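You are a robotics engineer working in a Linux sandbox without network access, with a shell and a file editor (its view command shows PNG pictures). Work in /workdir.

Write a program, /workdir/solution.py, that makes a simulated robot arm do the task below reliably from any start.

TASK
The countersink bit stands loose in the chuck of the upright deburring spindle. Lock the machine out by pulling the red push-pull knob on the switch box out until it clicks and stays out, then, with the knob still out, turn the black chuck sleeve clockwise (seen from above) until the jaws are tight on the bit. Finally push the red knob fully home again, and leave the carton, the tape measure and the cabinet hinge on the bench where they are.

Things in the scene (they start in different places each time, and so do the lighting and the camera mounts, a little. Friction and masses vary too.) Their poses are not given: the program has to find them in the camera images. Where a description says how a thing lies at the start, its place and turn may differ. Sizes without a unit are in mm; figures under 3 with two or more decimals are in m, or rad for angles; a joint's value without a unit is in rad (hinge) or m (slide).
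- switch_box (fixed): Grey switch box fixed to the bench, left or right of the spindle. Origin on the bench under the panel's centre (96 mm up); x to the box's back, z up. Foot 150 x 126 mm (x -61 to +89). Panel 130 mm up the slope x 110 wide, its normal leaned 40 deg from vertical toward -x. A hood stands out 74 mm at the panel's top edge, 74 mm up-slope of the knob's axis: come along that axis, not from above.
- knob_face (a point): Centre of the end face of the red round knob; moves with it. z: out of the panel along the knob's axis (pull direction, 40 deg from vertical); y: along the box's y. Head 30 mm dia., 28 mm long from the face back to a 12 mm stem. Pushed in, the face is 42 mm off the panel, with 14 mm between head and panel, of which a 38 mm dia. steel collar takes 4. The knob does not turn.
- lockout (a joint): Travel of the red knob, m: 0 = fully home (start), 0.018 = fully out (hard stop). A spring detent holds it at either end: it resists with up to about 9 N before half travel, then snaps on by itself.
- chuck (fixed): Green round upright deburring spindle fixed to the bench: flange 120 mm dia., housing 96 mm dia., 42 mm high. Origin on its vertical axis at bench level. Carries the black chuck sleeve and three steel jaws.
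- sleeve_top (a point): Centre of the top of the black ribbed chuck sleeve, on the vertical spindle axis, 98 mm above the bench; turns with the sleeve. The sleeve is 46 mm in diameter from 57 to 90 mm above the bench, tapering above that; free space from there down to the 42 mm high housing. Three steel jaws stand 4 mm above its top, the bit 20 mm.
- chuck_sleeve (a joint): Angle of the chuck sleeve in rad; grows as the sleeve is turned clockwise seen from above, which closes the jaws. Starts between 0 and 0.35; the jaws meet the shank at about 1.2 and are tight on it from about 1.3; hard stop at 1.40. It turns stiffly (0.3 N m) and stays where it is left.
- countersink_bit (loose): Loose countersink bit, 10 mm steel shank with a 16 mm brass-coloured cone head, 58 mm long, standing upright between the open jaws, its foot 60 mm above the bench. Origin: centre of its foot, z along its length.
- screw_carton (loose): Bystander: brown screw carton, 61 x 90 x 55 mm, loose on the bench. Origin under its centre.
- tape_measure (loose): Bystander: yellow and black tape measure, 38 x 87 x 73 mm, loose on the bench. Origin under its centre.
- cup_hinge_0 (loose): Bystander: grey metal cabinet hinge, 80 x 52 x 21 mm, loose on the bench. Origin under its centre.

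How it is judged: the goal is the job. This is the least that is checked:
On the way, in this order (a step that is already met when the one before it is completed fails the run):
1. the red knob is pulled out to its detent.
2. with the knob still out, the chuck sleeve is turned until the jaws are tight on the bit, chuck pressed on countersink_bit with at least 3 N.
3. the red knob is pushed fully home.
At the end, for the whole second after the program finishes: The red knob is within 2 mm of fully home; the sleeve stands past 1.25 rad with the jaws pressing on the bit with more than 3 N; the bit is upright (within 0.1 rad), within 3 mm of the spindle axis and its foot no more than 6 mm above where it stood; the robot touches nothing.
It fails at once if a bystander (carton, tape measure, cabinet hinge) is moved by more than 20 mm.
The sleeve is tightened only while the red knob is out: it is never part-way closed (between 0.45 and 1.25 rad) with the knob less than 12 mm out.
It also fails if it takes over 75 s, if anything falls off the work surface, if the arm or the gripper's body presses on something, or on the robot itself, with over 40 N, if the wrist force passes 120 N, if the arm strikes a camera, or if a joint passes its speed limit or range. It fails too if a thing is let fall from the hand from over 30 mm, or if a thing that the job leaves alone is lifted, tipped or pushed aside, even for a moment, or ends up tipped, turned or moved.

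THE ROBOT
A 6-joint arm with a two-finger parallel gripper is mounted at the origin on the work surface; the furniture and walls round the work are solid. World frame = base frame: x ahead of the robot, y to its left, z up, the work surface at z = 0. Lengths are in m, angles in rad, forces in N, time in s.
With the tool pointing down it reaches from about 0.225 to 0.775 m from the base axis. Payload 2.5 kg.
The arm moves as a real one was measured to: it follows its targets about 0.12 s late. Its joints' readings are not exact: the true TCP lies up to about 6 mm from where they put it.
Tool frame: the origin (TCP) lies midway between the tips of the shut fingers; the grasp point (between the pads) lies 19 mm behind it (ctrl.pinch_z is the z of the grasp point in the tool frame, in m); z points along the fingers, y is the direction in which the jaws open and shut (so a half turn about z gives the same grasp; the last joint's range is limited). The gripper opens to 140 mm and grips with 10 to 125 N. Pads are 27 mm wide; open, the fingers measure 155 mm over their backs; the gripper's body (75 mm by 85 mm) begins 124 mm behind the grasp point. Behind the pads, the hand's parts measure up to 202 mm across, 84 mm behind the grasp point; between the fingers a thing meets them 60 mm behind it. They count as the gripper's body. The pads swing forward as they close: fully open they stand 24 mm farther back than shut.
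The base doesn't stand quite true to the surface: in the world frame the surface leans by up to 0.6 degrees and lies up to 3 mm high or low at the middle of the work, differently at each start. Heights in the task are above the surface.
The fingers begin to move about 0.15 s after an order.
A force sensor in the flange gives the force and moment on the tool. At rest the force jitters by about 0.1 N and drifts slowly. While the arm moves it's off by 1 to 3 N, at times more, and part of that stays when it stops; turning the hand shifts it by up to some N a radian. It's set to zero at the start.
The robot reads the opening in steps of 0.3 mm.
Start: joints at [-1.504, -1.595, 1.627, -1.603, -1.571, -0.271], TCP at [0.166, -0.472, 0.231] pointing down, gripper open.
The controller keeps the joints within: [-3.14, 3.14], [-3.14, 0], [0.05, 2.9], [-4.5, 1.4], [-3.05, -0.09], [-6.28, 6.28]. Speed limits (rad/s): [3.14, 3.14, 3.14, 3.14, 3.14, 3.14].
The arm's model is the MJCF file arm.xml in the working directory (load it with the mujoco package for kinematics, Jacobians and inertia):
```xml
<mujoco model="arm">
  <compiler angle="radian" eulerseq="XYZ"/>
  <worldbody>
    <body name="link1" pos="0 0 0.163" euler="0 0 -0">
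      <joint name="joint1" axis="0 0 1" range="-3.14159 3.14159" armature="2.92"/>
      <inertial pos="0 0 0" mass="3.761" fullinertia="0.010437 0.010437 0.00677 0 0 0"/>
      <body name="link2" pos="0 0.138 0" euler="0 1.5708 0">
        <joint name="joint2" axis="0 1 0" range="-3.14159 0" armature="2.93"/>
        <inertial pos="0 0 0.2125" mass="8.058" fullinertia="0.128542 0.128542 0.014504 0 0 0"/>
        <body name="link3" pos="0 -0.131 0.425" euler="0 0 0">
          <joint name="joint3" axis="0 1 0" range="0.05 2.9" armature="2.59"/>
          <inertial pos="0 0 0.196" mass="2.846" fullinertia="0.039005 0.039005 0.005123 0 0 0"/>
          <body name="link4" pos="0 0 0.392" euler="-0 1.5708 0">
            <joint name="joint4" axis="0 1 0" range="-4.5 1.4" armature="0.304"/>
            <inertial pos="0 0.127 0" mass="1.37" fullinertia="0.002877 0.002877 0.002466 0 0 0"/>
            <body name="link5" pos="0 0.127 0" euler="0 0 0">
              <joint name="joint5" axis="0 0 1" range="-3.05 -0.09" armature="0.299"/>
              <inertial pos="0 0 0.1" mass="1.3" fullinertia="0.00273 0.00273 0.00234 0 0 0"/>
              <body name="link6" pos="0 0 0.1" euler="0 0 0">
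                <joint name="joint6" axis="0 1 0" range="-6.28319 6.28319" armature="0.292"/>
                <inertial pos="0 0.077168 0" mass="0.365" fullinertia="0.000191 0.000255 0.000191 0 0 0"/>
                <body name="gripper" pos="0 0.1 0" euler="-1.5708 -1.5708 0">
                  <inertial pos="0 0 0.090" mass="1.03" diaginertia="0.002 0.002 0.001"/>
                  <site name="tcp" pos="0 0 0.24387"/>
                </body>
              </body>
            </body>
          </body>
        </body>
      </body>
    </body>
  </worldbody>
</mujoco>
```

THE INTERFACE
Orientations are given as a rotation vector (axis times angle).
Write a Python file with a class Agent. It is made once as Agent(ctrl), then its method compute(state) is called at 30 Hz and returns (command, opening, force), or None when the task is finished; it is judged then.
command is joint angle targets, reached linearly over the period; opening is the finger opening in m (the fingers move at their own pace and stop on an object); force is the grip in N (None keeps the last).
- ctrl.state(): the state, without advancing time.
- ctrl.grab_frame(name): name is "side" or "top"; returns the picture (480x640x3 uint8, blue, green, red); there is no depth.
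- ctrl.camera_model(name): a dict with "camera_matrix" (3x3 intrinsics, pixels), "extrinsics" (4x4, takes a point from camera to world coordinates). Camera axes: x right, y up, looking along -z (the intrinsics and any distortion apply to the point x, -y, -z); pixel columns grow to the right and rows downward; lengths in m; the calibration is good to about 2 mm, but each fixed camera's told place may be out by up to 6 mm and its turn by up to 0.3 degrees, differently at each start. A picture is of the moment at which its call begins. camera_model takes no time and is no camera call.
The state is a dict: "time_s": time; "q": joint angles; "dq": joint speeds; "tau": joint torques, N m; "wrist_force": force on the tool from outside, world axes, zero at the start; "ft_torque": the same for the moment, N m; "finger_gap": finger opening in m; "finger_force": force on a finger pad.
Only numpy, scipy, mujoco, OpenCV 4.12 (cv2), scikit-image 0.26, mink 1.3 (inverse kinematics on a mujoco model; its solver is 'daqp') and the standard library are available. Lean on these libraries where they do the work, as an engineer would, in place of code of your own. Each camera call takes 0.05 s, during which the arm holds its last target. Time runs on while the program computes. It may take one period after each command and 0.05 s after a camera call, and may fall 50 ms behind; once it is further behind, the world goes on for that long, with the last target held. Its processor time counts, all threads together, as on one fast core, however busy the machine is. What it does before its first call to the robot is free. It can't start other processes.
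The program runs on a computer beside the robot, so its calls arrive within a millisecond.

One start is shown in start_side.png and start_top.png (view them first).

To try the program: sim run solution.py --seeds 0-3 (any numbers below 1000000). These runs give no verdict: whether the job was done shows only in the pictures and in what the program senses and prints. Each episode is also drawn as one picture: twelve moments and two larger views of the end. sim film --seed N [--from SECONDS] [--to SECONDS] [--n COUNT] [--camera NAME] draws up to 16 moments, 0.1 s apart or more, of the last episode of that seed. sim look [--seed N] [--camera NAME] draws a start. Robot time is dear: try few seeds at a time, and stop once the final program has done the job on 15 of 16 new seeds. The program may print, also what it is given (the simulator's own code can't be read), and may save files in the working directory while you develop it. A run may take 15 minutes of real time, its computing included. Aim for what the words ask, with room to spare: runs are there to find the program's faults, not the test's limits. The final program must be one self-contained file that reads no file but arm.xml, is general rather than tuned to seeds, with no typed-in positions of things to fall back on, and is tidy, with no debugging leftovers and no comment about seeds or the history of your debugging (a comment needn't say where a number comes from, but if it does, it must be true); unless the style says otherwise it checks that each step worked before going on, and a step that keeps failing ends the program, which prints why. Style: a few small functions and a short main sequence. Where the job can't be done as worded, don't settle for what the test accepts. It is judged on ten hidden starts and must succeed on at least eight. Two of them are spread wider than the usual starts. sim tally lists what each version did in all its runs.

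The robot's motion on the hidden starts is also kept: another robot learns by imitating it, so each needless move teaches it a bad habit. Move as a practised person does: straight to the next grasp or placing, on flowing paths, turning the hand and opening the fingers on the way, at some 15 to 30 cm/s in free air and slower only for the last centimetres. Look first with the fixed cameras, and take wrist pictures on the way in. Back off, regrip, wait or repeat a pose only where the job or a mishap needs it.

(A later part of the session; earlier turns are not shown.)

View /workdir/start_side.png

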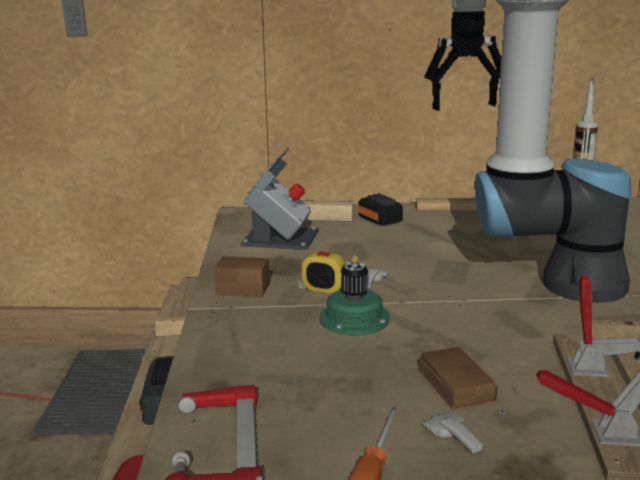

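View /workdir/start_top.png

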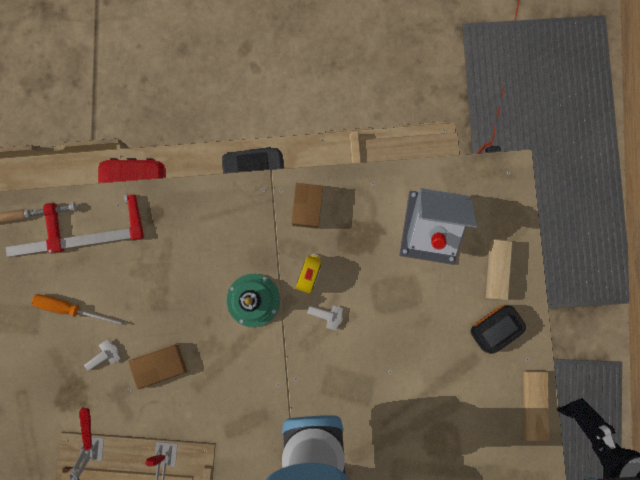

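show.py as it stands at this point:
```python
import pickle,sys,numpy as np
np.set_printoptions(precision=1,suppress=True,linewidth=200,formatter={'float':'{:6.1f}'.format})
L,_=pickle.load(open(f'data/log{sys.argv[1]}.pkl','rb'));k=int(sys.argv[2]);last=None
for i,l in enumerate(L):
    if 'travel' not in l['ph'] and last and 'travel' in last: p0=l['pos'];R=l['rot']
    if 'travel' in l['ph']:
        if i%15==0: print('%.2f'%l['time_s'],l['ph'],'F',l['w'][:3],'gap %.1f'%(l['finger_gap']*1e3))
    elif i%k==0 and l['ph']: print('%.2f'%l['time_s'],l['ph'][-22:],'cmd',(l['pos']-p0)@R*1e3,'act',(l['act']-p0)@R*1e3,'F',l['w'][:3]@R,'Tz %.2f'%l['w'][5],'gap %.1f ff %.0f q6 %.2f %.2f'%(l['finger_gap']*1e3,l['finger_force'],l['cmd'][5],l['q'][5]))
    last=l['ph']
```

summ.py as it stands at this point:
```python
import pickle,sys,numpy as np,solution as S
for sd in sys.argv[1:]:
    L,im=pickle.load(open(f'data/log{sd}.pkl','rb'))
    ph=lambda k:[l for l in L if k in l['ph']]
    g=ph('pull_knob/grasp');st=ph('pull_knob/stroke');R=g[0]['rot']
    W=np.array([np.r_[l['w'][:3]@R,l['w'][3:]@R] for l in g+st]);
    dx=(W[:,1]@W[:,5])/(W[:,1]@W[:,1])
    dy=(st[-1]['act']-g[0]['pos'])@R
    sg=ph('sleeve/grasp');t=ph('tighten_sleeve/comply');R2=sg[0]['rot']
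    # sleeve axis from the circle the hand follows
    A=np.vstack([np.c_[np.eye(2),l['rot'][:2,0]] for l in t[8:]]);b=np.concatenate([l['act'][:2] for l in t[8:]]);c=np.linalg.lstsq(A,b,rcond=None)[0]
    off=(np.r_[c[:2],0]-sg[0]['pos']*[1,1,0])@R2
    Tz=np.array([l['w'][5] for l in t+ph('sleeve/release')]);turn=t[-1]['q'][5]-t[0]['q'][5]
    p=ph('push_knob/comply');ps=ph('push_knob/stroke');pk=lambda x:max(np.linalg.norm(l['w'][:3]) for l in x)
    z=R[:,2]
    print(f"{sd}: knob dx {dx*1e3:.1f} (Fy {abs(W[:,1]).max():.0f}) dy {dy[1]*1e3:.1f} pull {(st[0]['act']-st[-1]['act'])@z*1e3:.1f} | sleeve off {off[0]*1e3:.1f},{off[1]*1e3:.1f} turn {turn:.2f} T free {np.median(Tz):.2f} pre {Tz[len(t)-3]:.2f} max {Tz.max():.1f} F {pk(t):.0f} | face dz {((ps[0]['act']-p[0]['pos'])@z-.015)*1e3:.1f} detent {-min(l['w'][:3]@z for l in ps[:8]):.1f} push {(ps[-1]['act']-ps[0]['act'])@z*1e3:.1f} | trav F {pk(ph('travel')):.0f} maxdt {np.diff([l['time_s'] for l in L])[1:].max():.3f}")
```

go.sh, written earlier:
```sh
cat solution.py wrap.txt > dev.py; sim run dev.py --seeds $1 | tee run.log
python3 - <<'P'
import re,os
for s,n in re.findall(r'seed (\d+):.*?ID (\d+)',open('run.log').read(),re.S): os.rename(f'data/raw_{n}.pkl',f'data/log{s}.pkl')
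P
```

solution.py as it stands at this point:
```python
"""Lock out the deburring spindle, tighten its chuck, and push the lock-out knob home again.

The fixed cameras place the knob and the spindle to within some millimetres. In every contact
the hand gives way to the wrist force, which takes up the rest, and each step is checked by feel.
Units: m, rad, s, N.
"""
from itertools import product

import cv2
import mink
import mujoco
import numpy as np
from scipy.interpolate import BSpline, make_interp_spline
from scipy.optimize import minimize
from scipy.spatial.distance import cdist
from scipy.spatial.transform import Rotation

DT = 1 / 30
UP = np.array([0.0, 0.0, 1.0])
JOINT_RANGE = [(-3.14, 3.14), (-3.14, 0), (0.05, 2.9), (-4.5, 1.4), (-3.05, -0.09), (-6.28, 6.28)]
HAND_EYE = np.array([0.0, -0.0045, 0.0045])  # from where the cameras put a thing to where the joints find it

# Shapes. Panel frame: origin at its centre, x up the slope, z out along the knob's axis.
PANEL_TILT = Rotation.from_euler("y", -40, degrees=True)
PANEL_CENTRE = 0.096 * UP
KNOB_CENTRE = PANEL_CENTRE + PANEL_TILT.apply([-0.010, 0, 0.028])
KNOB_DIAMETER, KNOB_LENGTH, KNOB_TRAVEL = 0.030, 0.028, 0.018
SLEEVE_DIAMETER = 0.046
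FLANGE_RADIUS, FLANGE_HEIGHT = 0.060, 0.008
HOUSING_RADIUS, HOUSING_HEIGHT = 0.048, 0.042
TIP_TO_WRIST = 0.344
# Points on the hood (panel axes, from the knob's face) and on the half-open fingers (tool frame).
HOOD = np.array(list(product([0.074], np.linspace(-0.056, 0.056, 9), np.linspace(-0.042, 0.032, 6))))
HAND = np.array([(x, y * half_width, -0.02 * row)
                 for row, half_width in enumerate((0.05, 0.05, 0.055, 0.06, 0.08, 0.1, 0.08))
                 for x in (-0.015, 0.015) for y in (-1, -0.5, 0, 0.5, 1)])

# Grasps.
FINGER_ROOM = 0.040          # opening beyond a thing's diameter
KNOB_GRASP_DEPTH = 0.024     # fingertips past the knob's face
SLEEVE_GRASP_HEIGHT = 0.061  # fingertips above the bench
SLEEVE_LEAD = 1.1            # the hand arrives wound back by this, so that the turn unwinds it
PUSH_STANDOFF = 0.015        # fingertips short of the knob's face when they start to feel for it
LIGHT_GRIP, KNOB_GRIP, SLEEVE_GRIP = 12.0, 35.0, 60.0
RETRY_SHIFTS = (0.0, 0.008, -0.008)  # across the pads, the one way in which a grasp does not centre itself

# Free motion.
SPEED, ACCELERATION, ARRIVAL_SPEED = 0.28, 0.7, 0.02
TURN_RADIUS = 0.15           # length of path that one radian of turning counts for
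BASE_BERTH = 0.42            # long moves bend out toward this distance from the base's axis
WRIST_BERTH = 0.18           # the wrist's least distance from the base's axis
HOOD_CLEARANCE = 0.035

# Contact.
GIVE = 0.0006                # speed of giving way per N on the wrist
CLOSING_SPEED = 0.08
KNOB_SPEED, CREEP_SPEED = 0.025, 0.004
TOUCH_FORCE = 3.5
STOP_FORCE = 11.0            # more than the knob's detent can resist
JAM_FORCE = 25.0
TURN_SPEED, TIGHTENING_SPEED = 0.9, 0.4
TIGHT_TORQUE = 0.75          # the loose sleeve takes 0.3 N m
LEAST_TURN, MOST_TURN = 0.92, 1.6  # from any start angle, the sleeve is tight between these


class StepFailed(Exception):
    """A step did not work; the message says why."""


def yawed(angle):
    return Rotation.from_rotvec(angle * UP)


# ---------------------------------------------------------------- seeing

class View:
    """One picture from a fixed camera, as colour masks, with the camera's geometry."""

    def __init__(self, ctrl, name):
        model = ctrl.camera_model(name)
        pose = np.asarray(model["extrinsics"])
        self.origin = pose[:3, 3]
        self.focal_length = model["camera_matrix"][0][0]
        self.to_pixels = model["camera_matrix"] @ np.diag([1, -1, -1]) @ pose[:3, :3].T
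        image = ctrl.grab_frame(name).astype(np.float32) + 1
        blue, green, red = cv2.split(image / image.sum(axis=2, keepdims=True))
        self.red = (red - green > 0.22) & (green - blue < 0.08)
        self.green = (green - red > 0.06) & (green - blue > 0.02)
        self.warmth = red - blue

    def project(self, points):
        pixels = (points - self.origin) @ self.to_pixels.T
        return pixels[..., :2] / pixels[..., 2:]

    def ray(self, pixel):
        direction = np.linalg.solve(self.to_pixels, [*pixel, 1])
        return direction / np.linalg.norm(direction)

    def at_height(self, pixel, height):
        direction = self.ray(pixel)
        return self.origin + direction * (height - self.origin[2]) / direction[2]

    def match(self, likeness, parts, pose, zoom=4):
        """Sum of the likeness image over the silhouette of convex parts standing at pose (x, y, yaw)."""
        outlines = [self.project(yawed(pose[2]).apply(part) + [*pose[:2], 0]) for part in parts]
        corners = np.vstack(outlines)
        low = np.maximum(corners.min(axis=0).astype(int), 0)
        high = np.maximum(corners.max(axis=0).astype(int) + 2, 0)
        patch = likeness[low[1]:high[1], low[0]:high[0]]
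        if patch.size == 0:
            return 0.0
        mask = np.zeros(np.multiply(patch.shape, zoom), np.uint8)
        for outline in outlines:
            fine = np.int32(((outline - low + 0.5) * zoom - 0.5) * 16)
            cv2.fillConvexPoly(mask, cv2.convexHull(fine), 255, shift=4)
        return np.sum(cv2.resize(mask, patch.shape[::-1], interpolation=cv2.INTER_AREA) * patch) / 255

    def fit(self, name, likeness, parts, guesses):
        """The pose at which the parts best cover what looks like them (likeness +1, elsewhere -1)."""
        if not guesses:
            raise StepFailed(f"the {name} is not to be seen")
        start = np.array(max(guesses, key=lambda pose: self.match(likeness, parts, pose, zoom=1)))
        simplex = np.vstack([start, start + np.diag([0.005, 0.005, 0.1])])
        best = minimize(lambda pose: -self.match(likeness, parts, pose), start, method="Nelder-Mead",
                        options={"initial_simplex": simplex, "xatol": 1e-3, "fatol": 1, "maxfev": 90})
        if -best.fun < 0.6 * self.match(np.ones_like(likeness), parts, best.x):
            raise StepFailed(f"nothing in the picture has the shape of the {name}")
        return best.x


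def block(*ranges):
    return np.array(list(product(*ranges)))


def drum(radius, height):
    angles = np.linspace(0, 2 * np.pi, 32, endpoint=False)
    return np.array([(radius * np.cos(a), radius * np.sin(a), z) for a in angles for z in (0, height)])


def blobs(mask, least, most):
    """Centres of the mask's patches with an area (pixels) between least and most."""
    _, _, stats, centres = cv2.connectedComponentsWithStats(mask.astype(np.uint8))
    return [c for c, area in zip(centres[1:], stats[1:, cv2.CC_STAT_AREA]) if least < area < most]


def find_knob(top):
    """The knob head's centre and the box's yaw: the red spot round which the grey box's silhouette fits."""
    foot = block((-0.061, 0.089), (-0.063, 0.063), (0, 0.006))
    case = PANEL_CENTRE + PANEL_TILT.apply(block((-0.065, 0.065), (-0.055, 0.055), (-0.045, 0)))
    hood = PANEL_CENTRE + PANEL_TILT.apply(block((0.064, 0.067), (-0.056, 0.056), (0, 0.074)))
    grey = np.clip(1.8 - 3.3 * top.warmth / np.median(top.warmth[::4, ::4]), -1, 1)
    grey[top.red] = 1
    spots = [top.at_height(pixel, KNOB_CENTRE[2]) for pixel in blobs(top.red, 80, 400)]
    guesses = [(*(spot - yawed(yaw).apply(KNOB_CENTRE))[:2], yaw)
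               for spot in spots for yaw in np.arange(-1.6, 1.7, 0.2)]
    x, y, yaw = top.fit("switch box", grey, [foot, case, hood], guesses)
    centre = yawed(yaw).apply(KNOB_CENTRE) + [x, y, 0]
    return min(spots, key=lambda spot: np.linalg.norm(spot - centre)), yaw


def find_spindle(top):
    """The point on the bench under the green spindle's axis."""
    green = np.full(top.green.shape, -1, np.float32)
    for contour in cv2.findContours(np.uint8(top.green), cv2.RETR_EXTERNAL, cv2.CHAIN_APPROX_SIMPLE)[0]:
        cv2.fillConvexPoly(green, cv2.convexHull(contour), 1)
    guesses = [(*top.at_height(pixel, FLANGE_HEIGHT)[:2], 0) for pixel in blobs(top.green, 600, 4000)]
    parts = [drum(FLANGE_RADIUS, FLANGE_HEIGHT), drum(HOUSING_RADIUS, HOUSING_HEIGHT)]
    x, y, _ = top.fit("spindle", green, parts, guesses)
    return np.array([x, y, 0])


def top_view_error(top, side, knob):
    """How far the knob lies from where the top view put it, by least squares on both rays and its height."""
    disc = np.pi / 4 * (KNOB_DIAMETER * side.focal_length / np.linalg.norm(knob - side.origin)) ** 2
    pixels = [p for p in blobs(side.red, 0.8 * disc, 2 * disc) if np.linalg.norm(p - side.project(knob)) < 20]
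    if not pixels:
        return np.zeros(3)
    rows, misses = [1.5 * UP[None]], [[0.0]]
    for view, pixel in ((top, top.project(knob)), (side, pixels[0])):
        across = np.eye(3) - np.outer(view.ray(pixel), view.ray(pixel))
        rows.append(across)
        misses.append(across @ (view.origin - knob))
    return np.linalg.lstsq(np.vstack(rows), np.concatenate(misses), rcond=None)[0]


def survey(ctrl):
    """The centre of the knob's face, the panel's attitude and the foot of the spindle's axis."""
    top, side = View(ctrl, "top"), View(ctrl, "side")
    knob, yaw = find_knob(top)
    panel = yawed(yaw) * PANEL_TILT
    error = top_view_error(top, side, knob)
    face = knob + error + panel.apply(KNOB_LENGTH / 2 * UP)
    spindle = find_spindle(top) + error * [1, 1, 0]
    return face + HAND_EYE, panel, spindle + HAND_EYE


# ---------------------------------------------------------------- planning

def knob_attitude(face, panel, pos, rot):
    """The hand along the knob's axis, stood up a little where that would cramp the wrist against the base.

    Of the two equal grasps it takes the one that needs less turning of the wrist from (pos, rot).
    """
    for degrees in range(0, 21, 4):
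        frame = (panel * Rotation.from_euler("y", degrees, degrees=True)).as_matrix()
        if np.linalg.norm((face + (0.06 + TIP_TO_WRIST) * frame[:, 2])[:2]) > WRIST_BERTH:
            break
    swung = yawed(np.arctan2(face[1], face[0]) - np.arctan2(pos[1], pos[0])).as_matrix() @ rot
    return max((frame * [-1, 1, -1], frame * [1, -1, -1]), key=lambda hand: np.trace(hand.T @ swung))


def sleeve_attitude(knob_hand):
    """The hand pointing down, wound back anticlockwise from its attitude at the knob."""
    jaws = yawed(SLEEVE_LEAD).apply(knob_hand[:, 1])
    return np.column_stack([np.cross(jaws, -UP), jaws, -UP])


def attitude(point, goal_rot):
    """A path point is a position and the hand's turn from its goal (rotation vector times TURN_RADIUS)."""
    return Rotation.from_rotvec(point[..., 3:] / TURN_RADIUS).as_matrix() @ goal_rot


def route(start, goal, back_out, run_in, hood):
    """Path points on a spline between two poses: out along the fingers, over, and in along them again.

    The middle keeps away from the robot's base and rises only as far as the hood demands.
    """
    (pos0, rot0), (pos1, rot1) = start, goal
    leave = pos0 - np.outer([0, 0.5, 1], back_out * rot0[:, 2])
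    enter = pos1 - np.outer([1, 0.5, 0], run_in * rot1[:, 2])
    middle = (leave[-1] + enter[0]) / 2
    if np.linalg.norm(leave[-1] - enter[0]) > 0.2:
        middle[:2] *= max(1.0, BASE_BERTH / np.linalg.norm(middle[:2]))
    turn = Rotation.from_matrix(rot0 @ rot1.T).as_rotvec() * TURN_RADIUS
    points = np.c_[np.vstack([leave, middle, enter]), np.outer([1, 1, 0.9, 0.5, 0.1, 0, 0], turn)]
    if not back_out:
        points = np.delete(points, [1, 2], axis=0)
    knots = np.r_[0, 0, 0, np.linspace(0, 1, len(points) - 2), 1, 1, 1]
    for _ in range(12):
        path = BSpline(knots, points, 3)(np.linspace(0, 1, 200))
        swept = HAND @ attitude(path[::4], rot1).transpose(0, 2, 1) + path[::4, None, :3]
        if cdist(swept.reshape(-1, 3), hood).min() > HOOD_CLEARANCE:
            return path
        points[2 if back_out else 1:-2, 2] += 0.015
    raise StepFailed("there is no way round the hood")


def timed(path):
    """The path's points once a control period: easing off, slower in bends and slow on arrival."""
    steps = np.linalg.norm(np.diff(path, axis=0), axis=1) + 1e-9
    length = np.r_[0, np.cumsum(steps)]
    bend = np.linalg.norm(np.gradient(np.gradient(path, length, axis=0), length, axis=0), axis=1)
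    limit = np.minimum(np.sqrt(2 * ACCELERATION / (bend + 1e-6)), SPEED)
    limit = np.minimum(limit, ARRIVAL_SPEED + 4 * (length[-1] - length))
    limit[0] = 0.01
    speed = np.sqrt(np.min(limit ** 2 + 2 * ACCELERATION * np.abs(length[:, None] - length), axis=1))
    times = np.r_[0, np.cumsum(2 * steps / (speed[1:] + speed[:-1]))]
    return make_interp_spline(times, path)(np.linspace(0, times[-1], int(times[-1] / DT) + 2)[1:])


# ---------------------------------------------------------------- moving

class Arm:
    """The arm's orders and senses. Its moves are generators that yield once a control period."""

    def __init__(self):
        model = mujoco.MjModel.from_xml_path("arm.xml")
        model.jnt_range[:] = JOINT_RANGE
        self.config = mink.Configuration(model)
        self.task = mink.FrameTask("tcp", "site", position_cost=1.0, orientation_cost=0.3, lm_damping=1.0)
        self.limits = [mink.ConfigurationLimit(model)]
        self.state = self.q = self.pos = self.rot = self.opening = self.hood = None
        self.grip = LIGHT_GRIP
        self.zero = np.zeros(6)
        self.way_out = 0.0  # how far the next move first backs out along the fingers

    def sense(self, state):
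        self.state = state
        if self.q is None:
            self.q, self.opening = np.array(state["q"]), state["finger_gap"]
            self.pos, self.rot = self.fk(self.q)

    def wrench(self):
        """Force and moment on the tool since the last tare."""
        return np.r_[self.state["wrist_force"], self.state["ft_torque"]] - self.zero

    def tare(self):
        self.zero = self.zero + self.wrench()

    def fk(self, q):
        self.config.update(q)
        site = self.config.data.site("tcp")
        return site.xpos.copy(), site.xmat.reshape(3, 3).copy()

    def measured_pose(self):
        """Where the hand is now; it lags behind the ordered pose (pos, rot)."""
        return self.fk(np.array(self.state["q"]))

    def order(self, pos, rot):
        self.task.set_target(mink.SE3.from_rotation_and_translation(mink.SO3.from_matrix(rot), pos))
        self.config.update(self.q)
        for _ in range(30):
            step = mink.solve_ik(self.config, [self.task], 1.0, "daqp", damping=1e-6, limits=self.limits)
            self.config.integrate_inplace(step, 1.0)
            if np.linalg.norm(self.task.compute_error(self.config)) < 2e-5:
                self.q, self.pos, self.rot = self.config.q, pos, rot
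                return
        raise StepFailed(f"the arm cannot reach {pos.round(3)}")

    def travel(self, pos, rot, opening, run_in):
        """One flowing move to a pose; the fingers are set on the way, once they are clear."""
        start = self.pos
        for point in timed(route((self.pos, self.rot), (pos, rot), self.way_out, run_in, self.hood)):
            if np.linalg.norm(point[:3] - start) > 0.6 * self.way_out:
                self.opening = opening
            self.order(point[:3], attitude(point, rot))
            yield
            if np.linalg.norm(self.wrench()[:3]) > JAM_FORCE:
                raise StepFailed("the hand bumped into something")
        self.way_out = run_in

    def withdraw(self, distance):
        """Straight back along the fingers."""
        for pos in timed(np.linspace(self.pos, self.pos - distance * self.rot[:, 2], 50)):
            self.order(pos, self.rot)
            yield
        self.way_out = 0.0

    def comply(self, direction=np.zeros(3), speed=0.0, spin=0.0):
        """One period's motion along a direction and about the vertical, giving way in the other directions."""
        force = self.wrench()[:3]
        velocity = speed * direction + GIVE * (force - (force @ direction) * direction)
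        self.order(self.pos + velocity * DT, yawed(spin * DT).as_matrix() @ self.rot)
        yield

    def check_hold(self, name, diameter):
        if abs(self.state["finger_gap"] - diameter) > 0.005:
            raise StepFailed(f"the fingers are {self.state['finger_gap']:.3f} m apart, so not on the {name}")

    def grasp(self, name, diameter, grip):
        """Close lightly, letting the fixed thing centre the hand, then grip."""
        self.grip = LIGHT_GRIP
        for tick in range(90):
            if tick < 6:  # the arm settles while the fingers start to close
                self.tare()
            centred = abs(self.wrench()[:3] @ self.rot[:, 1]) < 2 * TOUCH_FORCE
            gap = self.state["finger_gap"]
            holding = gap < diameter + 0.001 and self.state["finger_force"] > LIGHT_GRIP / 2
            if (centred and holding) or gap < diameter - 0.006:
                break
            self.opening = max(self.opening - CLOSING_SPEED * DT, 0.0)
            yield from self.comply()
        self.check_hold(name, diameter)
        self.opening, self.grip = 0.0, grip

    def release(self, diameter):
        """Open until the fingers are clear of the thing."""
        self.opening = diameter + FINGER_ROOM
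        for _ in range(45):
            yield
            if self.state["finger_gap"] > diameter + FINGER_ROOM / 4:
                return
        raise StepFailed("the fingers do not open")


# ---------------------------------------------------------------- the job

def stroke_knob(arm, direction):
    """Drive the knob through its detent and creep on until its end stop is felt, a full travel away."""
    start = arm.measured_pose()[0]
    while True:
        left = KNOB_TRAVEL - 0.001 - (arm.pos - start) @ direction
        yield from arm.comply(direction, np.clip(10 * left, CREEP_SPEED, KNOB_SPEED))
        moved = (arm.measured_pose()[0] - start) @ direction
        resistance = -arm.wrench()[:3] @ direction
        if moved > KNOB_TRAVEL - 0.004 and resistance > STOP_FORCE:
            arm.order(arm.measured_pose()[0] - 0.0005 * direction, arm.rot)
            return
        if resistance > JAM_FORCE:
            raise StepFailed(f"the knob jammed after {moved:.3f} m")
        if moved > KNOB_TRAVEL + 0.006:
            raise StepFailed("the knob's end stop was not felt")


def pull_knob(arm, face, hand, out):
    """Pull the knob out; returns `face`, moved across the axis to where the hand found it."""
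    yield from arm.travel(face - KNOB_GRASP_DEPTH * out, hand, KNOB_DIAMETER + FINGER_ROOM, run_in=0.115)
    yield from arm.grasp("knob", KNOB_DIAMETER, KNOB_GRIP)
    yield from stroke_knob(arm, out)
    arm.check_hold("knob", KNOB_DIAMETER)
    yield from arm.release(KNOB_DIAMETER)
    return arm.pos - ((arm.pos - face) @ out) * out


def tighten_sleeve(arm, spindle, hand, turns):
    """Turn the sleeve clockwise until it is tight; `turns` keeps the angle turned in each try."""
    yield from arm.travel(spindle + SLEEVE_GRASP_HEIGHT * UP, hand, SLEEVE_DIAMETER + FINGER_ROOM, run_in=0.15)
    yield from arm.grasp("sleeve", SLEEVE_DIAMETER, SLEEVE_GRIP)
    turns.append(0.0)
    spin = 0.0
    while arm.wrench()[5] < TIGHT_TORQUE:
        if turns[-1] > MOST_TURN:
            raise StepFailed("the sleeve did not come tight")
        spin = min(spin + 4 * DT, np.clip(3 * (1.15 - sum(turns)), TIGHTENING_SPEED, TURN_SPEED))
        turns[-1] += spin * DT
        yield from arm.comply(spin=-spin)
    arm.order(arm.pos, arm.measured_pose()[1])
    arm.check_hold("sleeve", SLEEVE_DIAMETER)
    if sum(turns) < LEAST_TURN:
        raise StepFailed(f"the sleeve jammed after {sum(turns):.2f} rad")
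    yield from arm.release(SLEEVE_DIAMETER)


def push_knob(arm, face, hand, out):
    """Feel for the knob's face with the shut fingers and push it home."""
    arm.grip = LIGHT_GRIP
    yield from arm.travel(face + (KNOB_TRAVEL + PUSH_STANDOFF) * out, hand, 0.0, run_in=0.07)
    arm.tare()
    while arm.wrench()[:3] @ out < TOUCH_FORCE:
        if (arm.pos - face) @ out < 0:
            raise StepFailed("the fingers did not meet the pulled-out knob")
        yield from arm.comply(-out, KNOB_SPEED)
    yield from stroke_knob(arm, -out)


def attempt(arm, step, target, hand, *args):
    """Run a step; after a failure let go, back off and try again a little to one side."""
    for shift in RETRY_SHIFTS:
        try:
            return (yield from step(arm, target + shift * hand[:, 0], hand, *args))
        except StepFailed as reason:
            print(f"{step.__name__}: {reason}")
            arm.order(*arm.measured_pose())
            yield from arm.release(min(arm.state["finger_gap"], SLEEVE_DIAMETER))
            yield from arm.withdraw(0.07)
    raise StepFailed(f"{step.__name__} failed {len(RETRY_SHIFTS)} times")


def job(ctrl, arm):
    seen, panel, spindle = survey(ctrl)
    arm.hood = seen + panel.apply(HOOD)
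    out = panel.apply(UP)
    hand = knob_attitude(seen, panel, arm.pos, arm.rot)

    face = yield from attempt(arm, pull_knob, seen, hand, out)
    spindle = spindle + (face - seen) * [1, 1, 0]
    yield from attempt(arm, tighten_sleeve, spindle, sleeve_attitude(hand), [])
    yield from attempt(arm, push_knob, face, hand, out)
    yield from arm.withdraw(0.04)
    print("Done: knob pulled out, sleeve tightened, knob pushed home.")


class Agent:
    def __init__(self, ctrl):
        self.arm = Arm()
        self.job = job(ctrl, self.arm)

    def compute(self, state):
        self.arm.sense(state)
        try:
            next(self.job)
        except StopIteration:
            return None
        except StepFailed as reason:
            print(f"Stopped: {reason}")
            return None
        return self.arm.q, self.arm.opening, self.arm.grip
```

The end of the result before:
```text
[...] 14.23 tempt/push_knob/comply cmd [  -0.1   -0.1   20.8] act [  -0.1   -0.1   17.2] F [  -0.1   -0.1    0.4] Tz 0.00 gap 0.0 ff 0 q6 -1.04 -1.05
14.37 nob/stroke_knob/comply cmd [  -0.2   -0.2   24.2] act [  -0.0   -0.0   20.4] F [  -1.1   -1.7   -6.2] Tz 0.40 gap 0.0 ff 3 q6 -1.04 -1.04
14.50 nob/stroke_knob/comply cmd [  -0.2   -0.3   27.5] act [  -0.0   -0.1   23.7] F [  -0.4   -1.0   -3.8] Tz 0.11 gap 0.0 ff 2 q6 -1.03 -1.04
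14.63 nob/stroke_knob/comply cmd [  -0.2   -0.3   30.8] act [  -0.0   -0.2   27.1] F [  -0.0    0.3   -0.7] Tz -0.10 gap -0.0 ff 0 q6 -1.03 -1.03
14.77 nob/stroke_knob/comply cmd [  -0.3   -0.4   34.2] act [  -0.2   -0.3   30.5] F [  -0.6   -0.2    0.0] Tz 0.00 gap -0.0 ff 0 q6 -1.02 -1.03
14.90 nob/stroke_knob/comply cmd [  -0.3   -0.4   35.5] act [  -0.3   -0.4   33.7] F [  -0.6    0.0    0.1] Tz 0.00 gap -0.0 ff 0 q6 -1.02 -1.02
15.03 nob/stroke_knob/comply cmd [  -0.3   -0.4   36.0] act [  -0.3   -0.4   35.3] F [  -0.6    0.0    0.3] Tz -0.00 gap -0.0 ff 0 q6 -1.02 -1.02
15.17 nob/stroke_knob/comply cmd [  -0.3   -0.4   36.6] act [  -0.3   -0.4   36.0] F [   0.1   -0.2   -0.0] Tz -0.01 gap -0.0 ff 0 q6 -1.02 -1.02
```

```bash
cd /workdir; sed -i 's/(0.0, 0.008, -0.008)/(0.0, 0.010, -0.010)/' solution.py; sed 's/    arm.hood = seen/    seen = seen + panel.apply([-0.027,0,0])\n    arm.hood = seen/' solution.py | cat - wrap.txt > fault.py; sim run fault.py --seeds 3; mv data/raw_* data/logf.pkl; python3 show.py f 6 | cut -c1-175 | head -90
```

```text
seed 3: ran (20.6 s)
  peaks (forces smoothed over 0.04 s; joint_speed as a share of its limit): {'wrist_N': 28.23, 'joint_speed': 0.38}
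  printed:
    pull_knob: the fingers are 0.023 m apart, so not on the knob
    Done: knob pulled out, sleeve tightened, knob pushed home.
    ID 4392958
seed 3 drawn, picture: /workdir/pics/film_27_3.png
1 run
0.00 attempt/pull_knob/travel F [   0.0    0.0    0.0] gap 139.9
0.60 attempt/pull_knob/travel F [  -0.9    0.7    0.3] gap 70.0
1.10 attempt/pull_knob/travel F [  -0.2    0.4   -0.7] gap 70.0
1.60 attempt/pull_knob/travel F [  -1.7   -0.9    1.2] gap 70.0
2.10 attempt/pull_knob/travel F [  -2.1   -0.3   -0.5] gap 70.0
2.60 attempt/pull_knob/travel F [  -1.1    0.2   -1.1] gap 70.0
2.70 pull_knob/grasp/comply cmd [   0.0    0.0    0.0] act [  -0.0   -0.1   -1.3] F [  -0.0    0.0   -0.0] Tz 0.00 gap 70.0 ff 0 q6 -1.01 -1.01
2.90 pull_knob/grasp/comply cmd [   0.0   -0.0   -0.0] act [  -0.0   -0.0   -0.0] F [   0.5   -0.3   -0.3] Tz -0.01 gap 60.4 ff 0 q6 -1.01 -1.01
3.10 pull_knob/grasp/comply cmd [   0.1   -0.0   -0.1] act [   0.0   -0.0   -0.0] F [   0.3   -0.0   -0.5] Tz 0.01 gap 44.5 ff 0 q6 -1.01 -1.01
3.30 pull_knob/grasp/comply cmd [  -0.1   -0.7   -0.5] act [  -0.1   -1.1    0.3] F [  -4.5  -16.9   -9.8] Tz 3.93 gap 28.6 ff 7 q6 -1.01 -1.01
3.50 attempt/release cmd [  -0.5   -2.8    0.5] act [  -0.7   -4.5    0.7] F [  -5.9  -23.0  -13.1] Tz 5.30 gap 19.6 ff 9 q6 -1.01 -1.01
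3.70 attempt/withdraw cmd [  -0.5   -2.8   -4.0] act [  -0.5   -2.8    0.3] F [  -0.4   -0.4    0.1] Tz -0.00 gap 53.0 ff 0 q6 -1.02 -1.01
3.90 attempt/withdraw cmd [  -0.5   -2.7  -32.7] act [  -0.7   -2.9  -10.8] F [   0.5   -0.5    0.9] Tz 0.02 gap 63.3 ff 0 q6 -1.06 -1.03
4.10 attempt/withdraw cmd [  -0.5   -2.6  -55.7] act [  -0.4   -2.4  -40.2] F [   0.5   -0.4   -0.8] Tz 0.01 gap 63.3 ff 0 q6 -1.10 -1.07
4.30 attempt/withdraw cmd [  -0.5   -2.5  -66.0] act [  -0.4   -2.4  -58.9] F [   0.6   -0.5   -0.4] Tz 0.01 gap 63.3 ff 0 q6 -1.11 -1.10
4.60 attempt/pull_knob/travel F [   0.5    0.5   -0.0] gap 63.3
5.10 attempt/pull_knob/travel F [  -0.9   -0.3    1.2] gap 70.0
5.60 attempt/pull_knob/travel F [   0.2    0.4    0.1] gap 70.0
5.90 pull_knob/grasp/comply cmd [   0.0    0.0    0.0] act [  -0.1   -0.1   -0.7] F [   0.0    0.0    0.0] Tz 0.00 gap 70.0 ff 0 q6 -0.99 -0.99
6.10 pull_knob/grasp/comply cmd [  -0.0    0.0   -0.0] act [  -0.0   -0.0   -0.0] F [  -0.1    0.2   -0.2] Tz -0.00 gap 57.8 ff 0 q6 -0.99 -0.99
6.30 pull_knob/grasp/comply cmd [  -0.0   -0.1   -0.2] act [   0.0   -0.1   -0.0] F [  -1.1   -8.1   -7.9] Tz 2.07 gap 41.9 ff 4 q6 -0.99 -0.99
6.50 pull_knob/grasp/comply cmd [  -0.5   -2.6   -2.4] act [  -0.1   -3.2   -0.5] F [  -1.7  -22.1  -10.2] Tz 5.16 gap 33.4 ff 11 q6 -0.99 -0.99
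6.70 pull_knob/grasp/comply cmd [  -0.2   -4.9   -2.1] act [  -0.2   -5.9   -1.5] F [   4.1  -12.4    7.7] Tz 2.73 gap 28.6 ff 11 q6 -0.99 -0.99
6.90 nob/stroke_knob/comply cmd [   0.1   -5.8   -4.2] act [  -0.1   -6.4   -1.4] F [   2.4   -3.9    8.8] Tz 0.84 gap 26.5 ff 41 q6 -0.99 -0.99
7.10 nob/stroke_knob/comply cmd [   0.3   -6.0   -9.2] act [  -0.1   -6.5   -5.2] F [   0.5   -1.7    6.6] Tz 0.37 gap 26.5 ff 41 q6 -1.00 -0.99
7.30 nob/stroke_knob/comply cmd [   0.2   -6.2  -14.2] act [  -0.1   -6.6  -10.2] F [  -1.7   -2.3    2.0] Tz 0.51 gap 26.5 ff 42 q6 -1.00 -1.00
7.50 nob/stroke_knob/comply cmd [  -0.1   -6.6  -17.9] act [  -0.1   -6.6  -15.4] F [  -2.1   -2.4   -3.0] Tz 0.59 gap 26.5 ff 42 q6 -1.01 -1.01
7.70 nob/stroke_knob/comply cmd [  -0.3   -6.8  -18.8] act [  -0.2   -6.7  -18.2] F [  -1.8   -1.7   -5.2] Tz 0.40 gap 26.5 ff 43 q6 -1.01 -1.01
7.90 nob/stroke_knob/comply cmd [  -0.5   -6.9  -19.6] act [  -0.3   -6.7  -19.2] F [  -1.1   -0.8   -5.7] Tz 0.17 gap 26.5 ff 43 q6 -1.01 -1.01
8.10 empt/pull_knob/release cmd [  -0.4   -6.8  -18.9] act [  -0.3   -6.8  -19.2] F [   1.5    1.7    1.9] Tz -0.41 gap 26.5 ff 42 q6 -1.01 -1.01
8.60 attempt/tighten_sleeve/travel F [   0.8   -0.0   -0.5] gap 70.0
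9.10 attempt/tighten_sleeve/travel F [   1.0   -0.5    0.3] gap 86.1
9.60 attempt/tighten_sleeve/travel F [  -0.6   -1.5    1.1] gap 86.1
10.10 attempt/tighten_sleeve/travel F [  -0.1   -0.4    1.2] gap 86.1
10.60 attempt/tighten_sleeve/travel F [  -0.6   -1.5   -0.3] gap 86.1
11.10 en_sleeve/grasp/comply cmd [   0.0    0.0    0.0] act [  -0.0   -0.1   -0.7] F [   0.0    0.0    0.0] Tz 0.00 gap 86.1 ff 0 q6 -1.33 -1.33
11.30 en_sleeve/grasp/comply cmd [  -0.0   -0.0   -0.0] act [  -0.0   -0.0   -0.0] F [  -0.2   -0.0    0.1] Tz -0.00 gap 73.7 ff 0 q6 -1.33 -1.33
11.50 en_sleeve/grasp/comply cmd [  -0.0   -0.0   -0.0] act [  -0.0   -0.0   -0.0] F [   0.0   -0.2    0.0] Tz 0.00 gap 57.8 ff 0 q6 -1.33 -1.33
11.70 en_sleeve/grasp/comply cmd [  -0.3   -2.3   -2.0] act [   0.0   -2.6   -0.4] F [  -2.0  -21.2  -13.5] Tz 0.04 gap 49.0 ff 11 q6 -1.33 -1.33
11.90 /tighten_sleeve/comply cmd [  -0.2   -4.2   -2.0] act [  -0.0   -5.0   -1.1] F [   2.9   -5.4   13.9] Tz 0.05 gap 44.8 ff 13 q6 -1.32 -1.33
12.10 /tighten_sleeve/comply cmd [   0.0   -4.7   -1.4] act [   0.1   -5.1   -1.2] F [   0.4   -3.7    0.2] Tz 0.31 gap 42.7 ff 62 q6 -1.20 -1.30
12.30 /tighten_sleeve/comply cmd [   0.0   -4.8   -1.4] act [   0.1   -5.1   -1.2] F [   0.1   -0.2    1.2] Tz 0.33 gap 42.7 ff 62 q6 -1.02 -1.15
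12.50 /tighten_sleeve/comply cmd [   0.0   -4.7   -1.3] act [   0.1   -5.0   -1.2] F [  -0.3    1.9    0.0] Tz 0.33 gap 42.7 ff 62 q6 -0.84 -0.97
12.70 /tighten_sleeve/comply cmd [  -0.1   -4.5   -1.3] act [  -0.0   -4.8   -1.2] F [  -0.9    1.4    0.0] Tz 0.33 gap 42.7 ff 62 q6 -0.66 -0.79
12.90 /tighten_sleeve/comply cmd [  -0.3   -4.2   -1.3] act [  -0.1   -4.6   -1.2] F [  -1.1    2.3    0.4] Tz 0.34 gap 42.7 ff 62 q6 -0.48 -0.61
13.10 /tighten_sleeve/comply cmd [  -0.5   -4.1   -1.4] act [  -0.2   -4.4   -1.2] F [  -2.3    0.9   -0.5] Tz 0.33 gap 42.7 ff 62 q6 -0.34 -0.44
13.30 /tighten_sleeve/comply cmd [  -0.8   -4.0   -1.3] act [  -0.3   -4.3   -1.2] F [  -2.0    0.6    0.7] Tz 0.34 gap 42.7 ff 62 q6 -0.26 -0.32
13.50 /tighten_sleeve/comply cmd [  -0.9   -3.9   -1.3] act [  -0.4   -4.2   -1.2] F [  -0.4    0.7    0.3] Tz 0.39 gap 42.7 ff 62 q6 -0.18 -0.24
13.70 /tighten_sleeve/comply cmd [  -1.0   -3.9   -1.3] act [  -0.5   -4.2   -1.2] F [  -1.3   -0.2   -0.5] Tz 0.45 gap 42.7 ff 62 q6 -0.10 -0.16
13.90 tighten_sleeve/release cmd [  -1.1   -3.9   -1.3] act [  -0.6   -4.2   -1.3] F [  -0.4   -1.1   -0.6] Tz 2.10 gap 42.7 ff 62 q6 -0.12 -0.11
14.10 attempt/push_knob/travel F [   0.0    1.4   -0.1] gap 77.4
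14.60 attempt/push_knob/travel F [   0.8    0.9   -0.3] gap 86.1
15.10 attempt/push_knob/travel F [   0.5    1.1    1.9] gap 0.0
15.60 attempt/push_knob/travel F [   0.6    1.7   -1.4] gap 0.0
16.10 attempt/push_knob/travel F [  -1.1   -0.2   -1.0] gap 0.0
16.70 tempt/push_knob/comply cmd [   0.0    0.0    2.5] act [  -0.0   -0.0   -1.1] F [   0.7    0.9   -0.6] Tz -0.00 gap 0.0 ff 0 q6 -1.07 -1.07
16.90 tempt/push_knob/comply cmd [   0.1    0.1    7.5] act [   0.0    0.1    3.9] F [   0.6    0.1   -0.2] Tz 0.00 gap 0.0 ff 0 q6 -1.06 -1.06
17.10 tempt/push_knob/comply cmd [   0.2    0.1   12.5] act [   0.1    0.1    8.9] F [   0.9    0.4   -0.2] Tz -0.01 gap 0.0 ff 0 q6 -1.05 -1.06
17.30 tempt/push_knob/comply cmd [   0.3    0.2   17.5] act [   0.2    0.1   13.9] F [   0.7    0.7   -0.0] Tz -0.00 gap 0.0 ff 0 q6 -1.04 -1.05
17.50 nob/stroke_knob/comply cmd [   0.3    0.2   22.5] act [   0.3    0.3   18.8] F [  -1.3   -1.4   -7.3] Tz 0.48 gap 0.0 ff 4 q6 -1.03 -1.04
17.70 nob/stroke_knob/comply cmd [   0.2    0.1   27.5] act [   0.4    0.2   23.7] F [   0.8   -0.7   -3.8] Tz 0.23 gap 0.0 ff 2 q6 -1.03 -1.03
17.90 nob/stroke_knob/comply cmd [   0.3    0.1   32.5] act [   0.3    0.1   28.9] F [   0.3    0.7   -0.3] Tz -0.01 gap -0.0 ff 0 q6 -1.02 -1.02
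18.10 nob/stroke_knob/comply cmd [   0.4    0.2   35.5] act [   0.3    0.1   33.7] F [   0.2    0.5   -0.4] Tz -0.00 gap -0.0 ff 0 q6 -1.01 -1.02
18.30 nob/stroke_knob/comply cmd [   0.5    0.3   36.3] act [   0.4    0.2   35.7] F [   1.0    0.6    0.2] Tz -0.01 gap -0.0 ff 0 q6 -1.01 -1.01
18.50 nob/stroke_knob/comply cmd [   0.6    0.3   37.1] act [   0.6    0.4   36.4] F [  -1.5   -1.7   -9.9] Tz 0.61 gap 0.0 ff 5 q6 -1.01 -1.01
18.70 withdraw cmd [   0.6    0.5   21.3] act [   0.5    0.4   33.5] F [  -0.0   -0.2    0.9] Tz 0.00 gap 0.0 ff 0 q6 -1.04 -1.02
18.90 withdraw cmd [   0.6    0.5    5.0] act [   0.6    0.5   15.9] F [   1.0    0.7    0.3] Tz -0.00 gap 0.0 ff 0 q6 -1.06 -1.04
19.10 withdraw cmd [   0.6    0.5   -2.6] act [   0.7    0.5    2.6] F [   0.5    0.5    0.1] Tz 0.01 gap 0.0 ff 0 q6 -1.07 -1.07
```

```bash
cd /workdir; bash go.sh 12-15 | grep -v -e ID -e drawn -e printed; python3 summ.py 12 13 14 15
```

```text
seed 12: ran (18.17 s)
  peaks (forces smoothed over 0.04 s; joint_speed as a share of its limit): {'wrist_N': 23.98, 'joint_speed': 0.42}
    Done: knob pulled out, sleeve tightened, knob pushed home.
seed 13: ran (18.2 s)
  peaks (forces smoothed over 0.04 s; joint_speed as a share of its limit): {'wrist_N': 17.51, 'joint_speed': 0.43}
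    Done: knob pulled out, sleeve tightened, knob pushed home.
seed 14: ran (17.87 s)
  peaks (forces smoothed over 0.04 s; joint_speed as a share of its limit): {'wrist_N': 23.1, 'joint_speed': 0.37}
    Done: knob pulled out, sleeve tightened, knob pushed home.
seed 15: ran (19.03 s)
  peaks (forces smoothed over 0.04 s; joint_speed as a share of its limit): {'wrist_N': 25.22, 'joint_speed': 0.47}
    Done: knob pulled out, sleeve tightened, knob pushed home.
4 run
12: knob dx -3.4 (Fy 10) dy 1.2 pull 18.4 | sleeve off 0.3,-2.5 turn 1.31 T free 0.32 pre 0.45 max 2.6 F 8 | face dz -1.1 detent 7.7 push 17.8 | trav F 3 maxdt 0.033
13: knob dx -1.1 (Fy 4) dy -0.2 pull 18.5 | sleeve off -0.3,0.2 turn 1.25 T free 0.30 pre 0.36 max 2.8 F 10 | face dz 1.4 detent 8.3 push 17.8 | trav F 5 maxdt 0.033
14: knob dx -3.1 (Fy 25) dy 2.3 pull 18.6 | sleeve off -1.0,-0.6 turn 1.14 T free 0.32 pre 0.44 max 2.7 F 19 | face dz -2.0 detent 9.1 push 17.7 | trav F 3 maxdt 0.033
15: knob dx 2.6 (Fy 12) dy -1.1 pull 18.5 | sleeve off -0.8,3.9 turn 1.08 T free 0.31 pre 0.39 max 2.6 F 21 | face dz 3.9 detent 8.7 push 17.8 | trav F 4 maxdt 0.033
```

```bash
cd /workdir; python3 - <<'E'
s=open('solution.py').read()
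s=s.replace("LEAST_TURN, MOST_TURN = 0.92, 1.6  # from any start angle, the sleeve is tight between these","LEAST_TURN, MOST_TURN = 1.0, 1.6  # the sleeve's stop lies 1.05 to 1.40 from where it starts")
s=s.replace("easing off, slower in bends","gathering speed, slower in bends")
open('solution.py','w').write(s)
E
sim run solution.py --seeds 1000-1007 | grep -v printed
```

```text
seed 1000: ran (16.93 s)
  peaks (forces smoothed over 0.04 s; joint_speed as a share of its limit): {'wrist_N': 19.26, 'joint_speed': 0.43}
    Done: knob pulled out, sleeve tightened, knob pushed home.
seed 1001: ran (19.53 s)
  peaks (forces smoothed over 0.04 s; joint_speed as a share of its limit): {'wrist_N': 24.22, 'joint_speed': 0.5}
    Done: knob pulled out, sleeve tightened, knob pushed home.
seed 1002: ran (17.07 s)
  peaks (forces smoothed over 0.04 s; joint_speed as a share of its limit): {'wrist_N': 26.51, 'joint_speed': 0.5}
    Done: knob pulled out, sleeve tightened, knob pushed home.
seed 1003: ran (18.63 s)
  peaks (forces smoothed over 0.04 s; joint_speed as a share of its limit): {'wrist_N': 14.71, 'joint_speed': 0.44}
    Done: knob pulled out, sleeve tightened, knob pushed home.
seed 1004: ran (17.43 s)
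  peaks (forces smoothed over 0.04 s; joint_speed as a share of its limit): {'wrist_N': 24.17, 'joint_speed': 0.58}
    Done: knob pulled out, sleeve tightened, knob pushed home.
seed 1005: ran (18.93 s)
  peaks (forces smoothed over 0.04 s; joint_speed as a share of its limit): {'wrist_N': 26.25, 'joint_speed': 0.62}
    Done: knob pulled out, sleeve tightened, knob pushed home.
seed 1006: ran (17.4 s)
  peaks (forces smoothed over 0.04 s; joint_speed as a share of its limit): {'wrist_N': 16.99, 'joint_speed': 0.46}
    Done: knob pulled out, sleeve tightened, knob pushed home.
seed 1007: ran (16.73 s)
  peaks (forces smoothed over 0.04 s; joint_speed as a share of its limit): {'wrist_N': 26.66, 'joint_speed': 0.46}
    Done: knob pulled out, sleeve tightened, knob pushed home.
seed 1000 drawn, picture: /workdir/pics/film_39_1000.png
seed 1001 drawn, picture: /workdir/pics/film_39_1001.png
seed 1002 drawn, picture: /workdir/pics/film_39_1002.png
seed 1003 drawn, picture: /workdir/pics/film_39_1003.png
seed 1004 drawn, picture: /workdir/pics/film_39_1004.png
seed 1005 drawn, picture: /workdir/pics/film_39_1005.png
seed 1006 drawn, picture: /workdir/pics/film_39_1006.png
seed 1007 drawn, picture: /workdir/pics/film_39_1007.png
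8 run
```

```bash
cd /workdir; sim run solution.py --seeds 1008-1015 | grep -v -e printed -e drawn; sim tally; python3 - <<'E'
import cv2,glob,numpy as np
F=[glob.glob(f'pics/film_*_{s}.png')[0] for s in range(1000,1016)]
I=[cv2.imread(f) for f in F]
# top: first side thumbnail (start) beside the end view, same crop
T=[np.hstack([cv2.resize(i[0:225,0:300],(600,450),interpolation=cv2.INTER_CUBIC)[130:350,140:400],i[675:1125,600:1200][130:350,140:400]]) for i in I]+[np.zeros((220,520,3),np.uint8)]*2
cv2.imwrite('pics/z.png',np.vstack([np.hstack(T[j*3:j*3+3]) for j in range(6)]))
E
```

View /workdir/pics/z.png

```text
seed 1008: ran (17.1 s)
  peaks (forces smoothed over 0.04 s; joint_speed as a share of its limit): {'wrist_N': 19.3, 'joint_speed': 0.43}
    Done: knob pulled out, sleeve tightened, knob pushed home.
seed 1009: ran (20.13 s)
  peaks (forces smoothed over 0.04 s; joint_speed as a share of its limit): {'wrist_N': 23.91, 'joint_speed': 0.49}
    Done: knob pulled out, sleeve tightened, knob pushed home.
seed 1010: ran (17.37 s)
  peaks (forces smoothed over 0.04 s; joint_speed as a share of its limit): {'wrist_N': 22.59, 'joint_speed': 0.37}
    Done: knob pulled out, sleeve tightened, knob pushed home.
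seed 1011: ran (16.53 s)
  peaks (forces smoothed over 0.04 s; joint_speed as a share of its limit): {'wrist_N': 22.25, 'joint_speed': 0.45}
    Done: knob pulled out, sleeve tightened, knob pushed home.
seed 1012: ran (17.1 s)
  peaks (forces smoothed over 0.04 s; joint_speed as a share of its limit): {'wrist_N': 21.24, 'joint_speed': 0.52}
    Done: knob pulled out, sleeve tightened, knob pushed home.
seed 1013: ran (18.4 s)
  peaks (forces smoothed over 0.04 s; joint_speed as a share of its limit): {'wrist_N': 19.15, 'joint_speed': 0.44}
    Done: knob pulled out, sleeve tightened, knob pushed home.
seed 1014: ran (17.87 s)
  peaks (forces smoothed over 0.04 s; joint_speed as a share of its limit): {'wrist_N': 23.57, 'joint_speed': 0.36}
    Done: knob pulled out, sleeve tightened, knob pushed home.
seed 1015: ran (17.3 s)
  peaks (forces smoothed over 0.04 s; joint_speed as a share of its limit): {'wrist_N': 24.44, 'joint_speed': 0.46}
    Done: knob pulled out, sleeve tightened, knob pushed home.
8 run
version 1, cap.py: 2 runs, on seeds 0-1; peak wrist force 0 N, highest fall 0 mm, largest shift of a thing to be left alone 0 mm
version 2, cap.py: 16 runs, on seeds 0-15; peak wrist force 0 N, highest fall 0 mm, largest shift of a thing to be left alone 0 mm
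version 3, dev.py: 1 runs, on seeds 0; peak wrist force 85 N, highest fall 0 mm, largest shift of a thing to be left alone 0 mm
version 4, dev.py: 2 runs, on seeds 1-2; peak wrist force 27 N, highest fall 0 mm, largest shift of a thing to be left alone 0 mm
version 5, dev.py: 4 runs, on seeds 7,9-11; peak wrist force 27 N, highest fall 0 mm, largest shift of a thing to be left alone 0 mm
version 6, fault.py: 1 runs, on seeds 3; peak wrist force 28 N, highest fall 0 mm, largest shift of a thing to be left alone 0 mm
version 7, fault.py: 1 runs, on seeds 3; peak wrist force 28 N, highest fall 0 mm, largest shift of a thing to be left alone 0 mm
version 8, dev.py: 4 runs, on seeds 12-15; peak wrist force 25 N, highest fall 0 mm, largest shift of a thing to be left alone 0 mm
version 9, solution.py as it stands: 16 runs, on seeds 1000-1015; peak wrist force 27 N, highest fall 0 mm, largest shift of a thing to be left alone 0 mm
```

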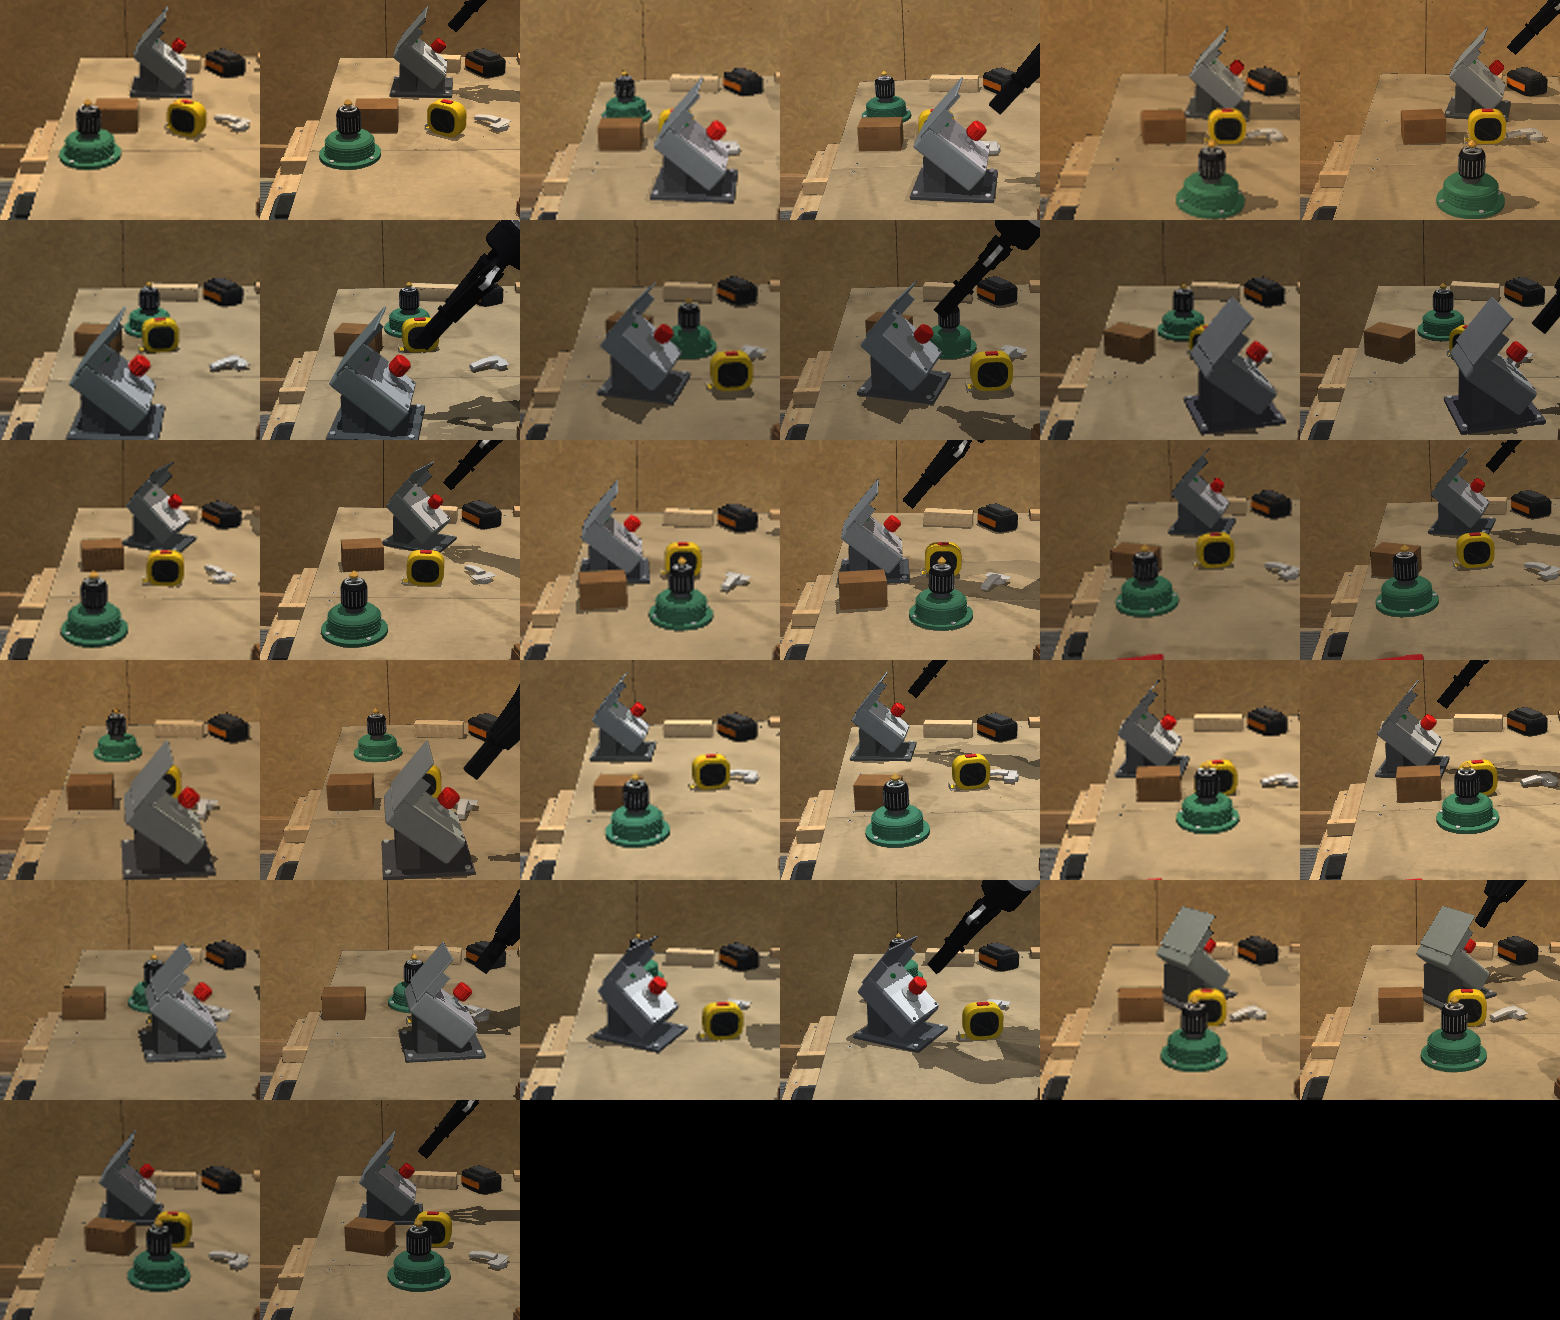

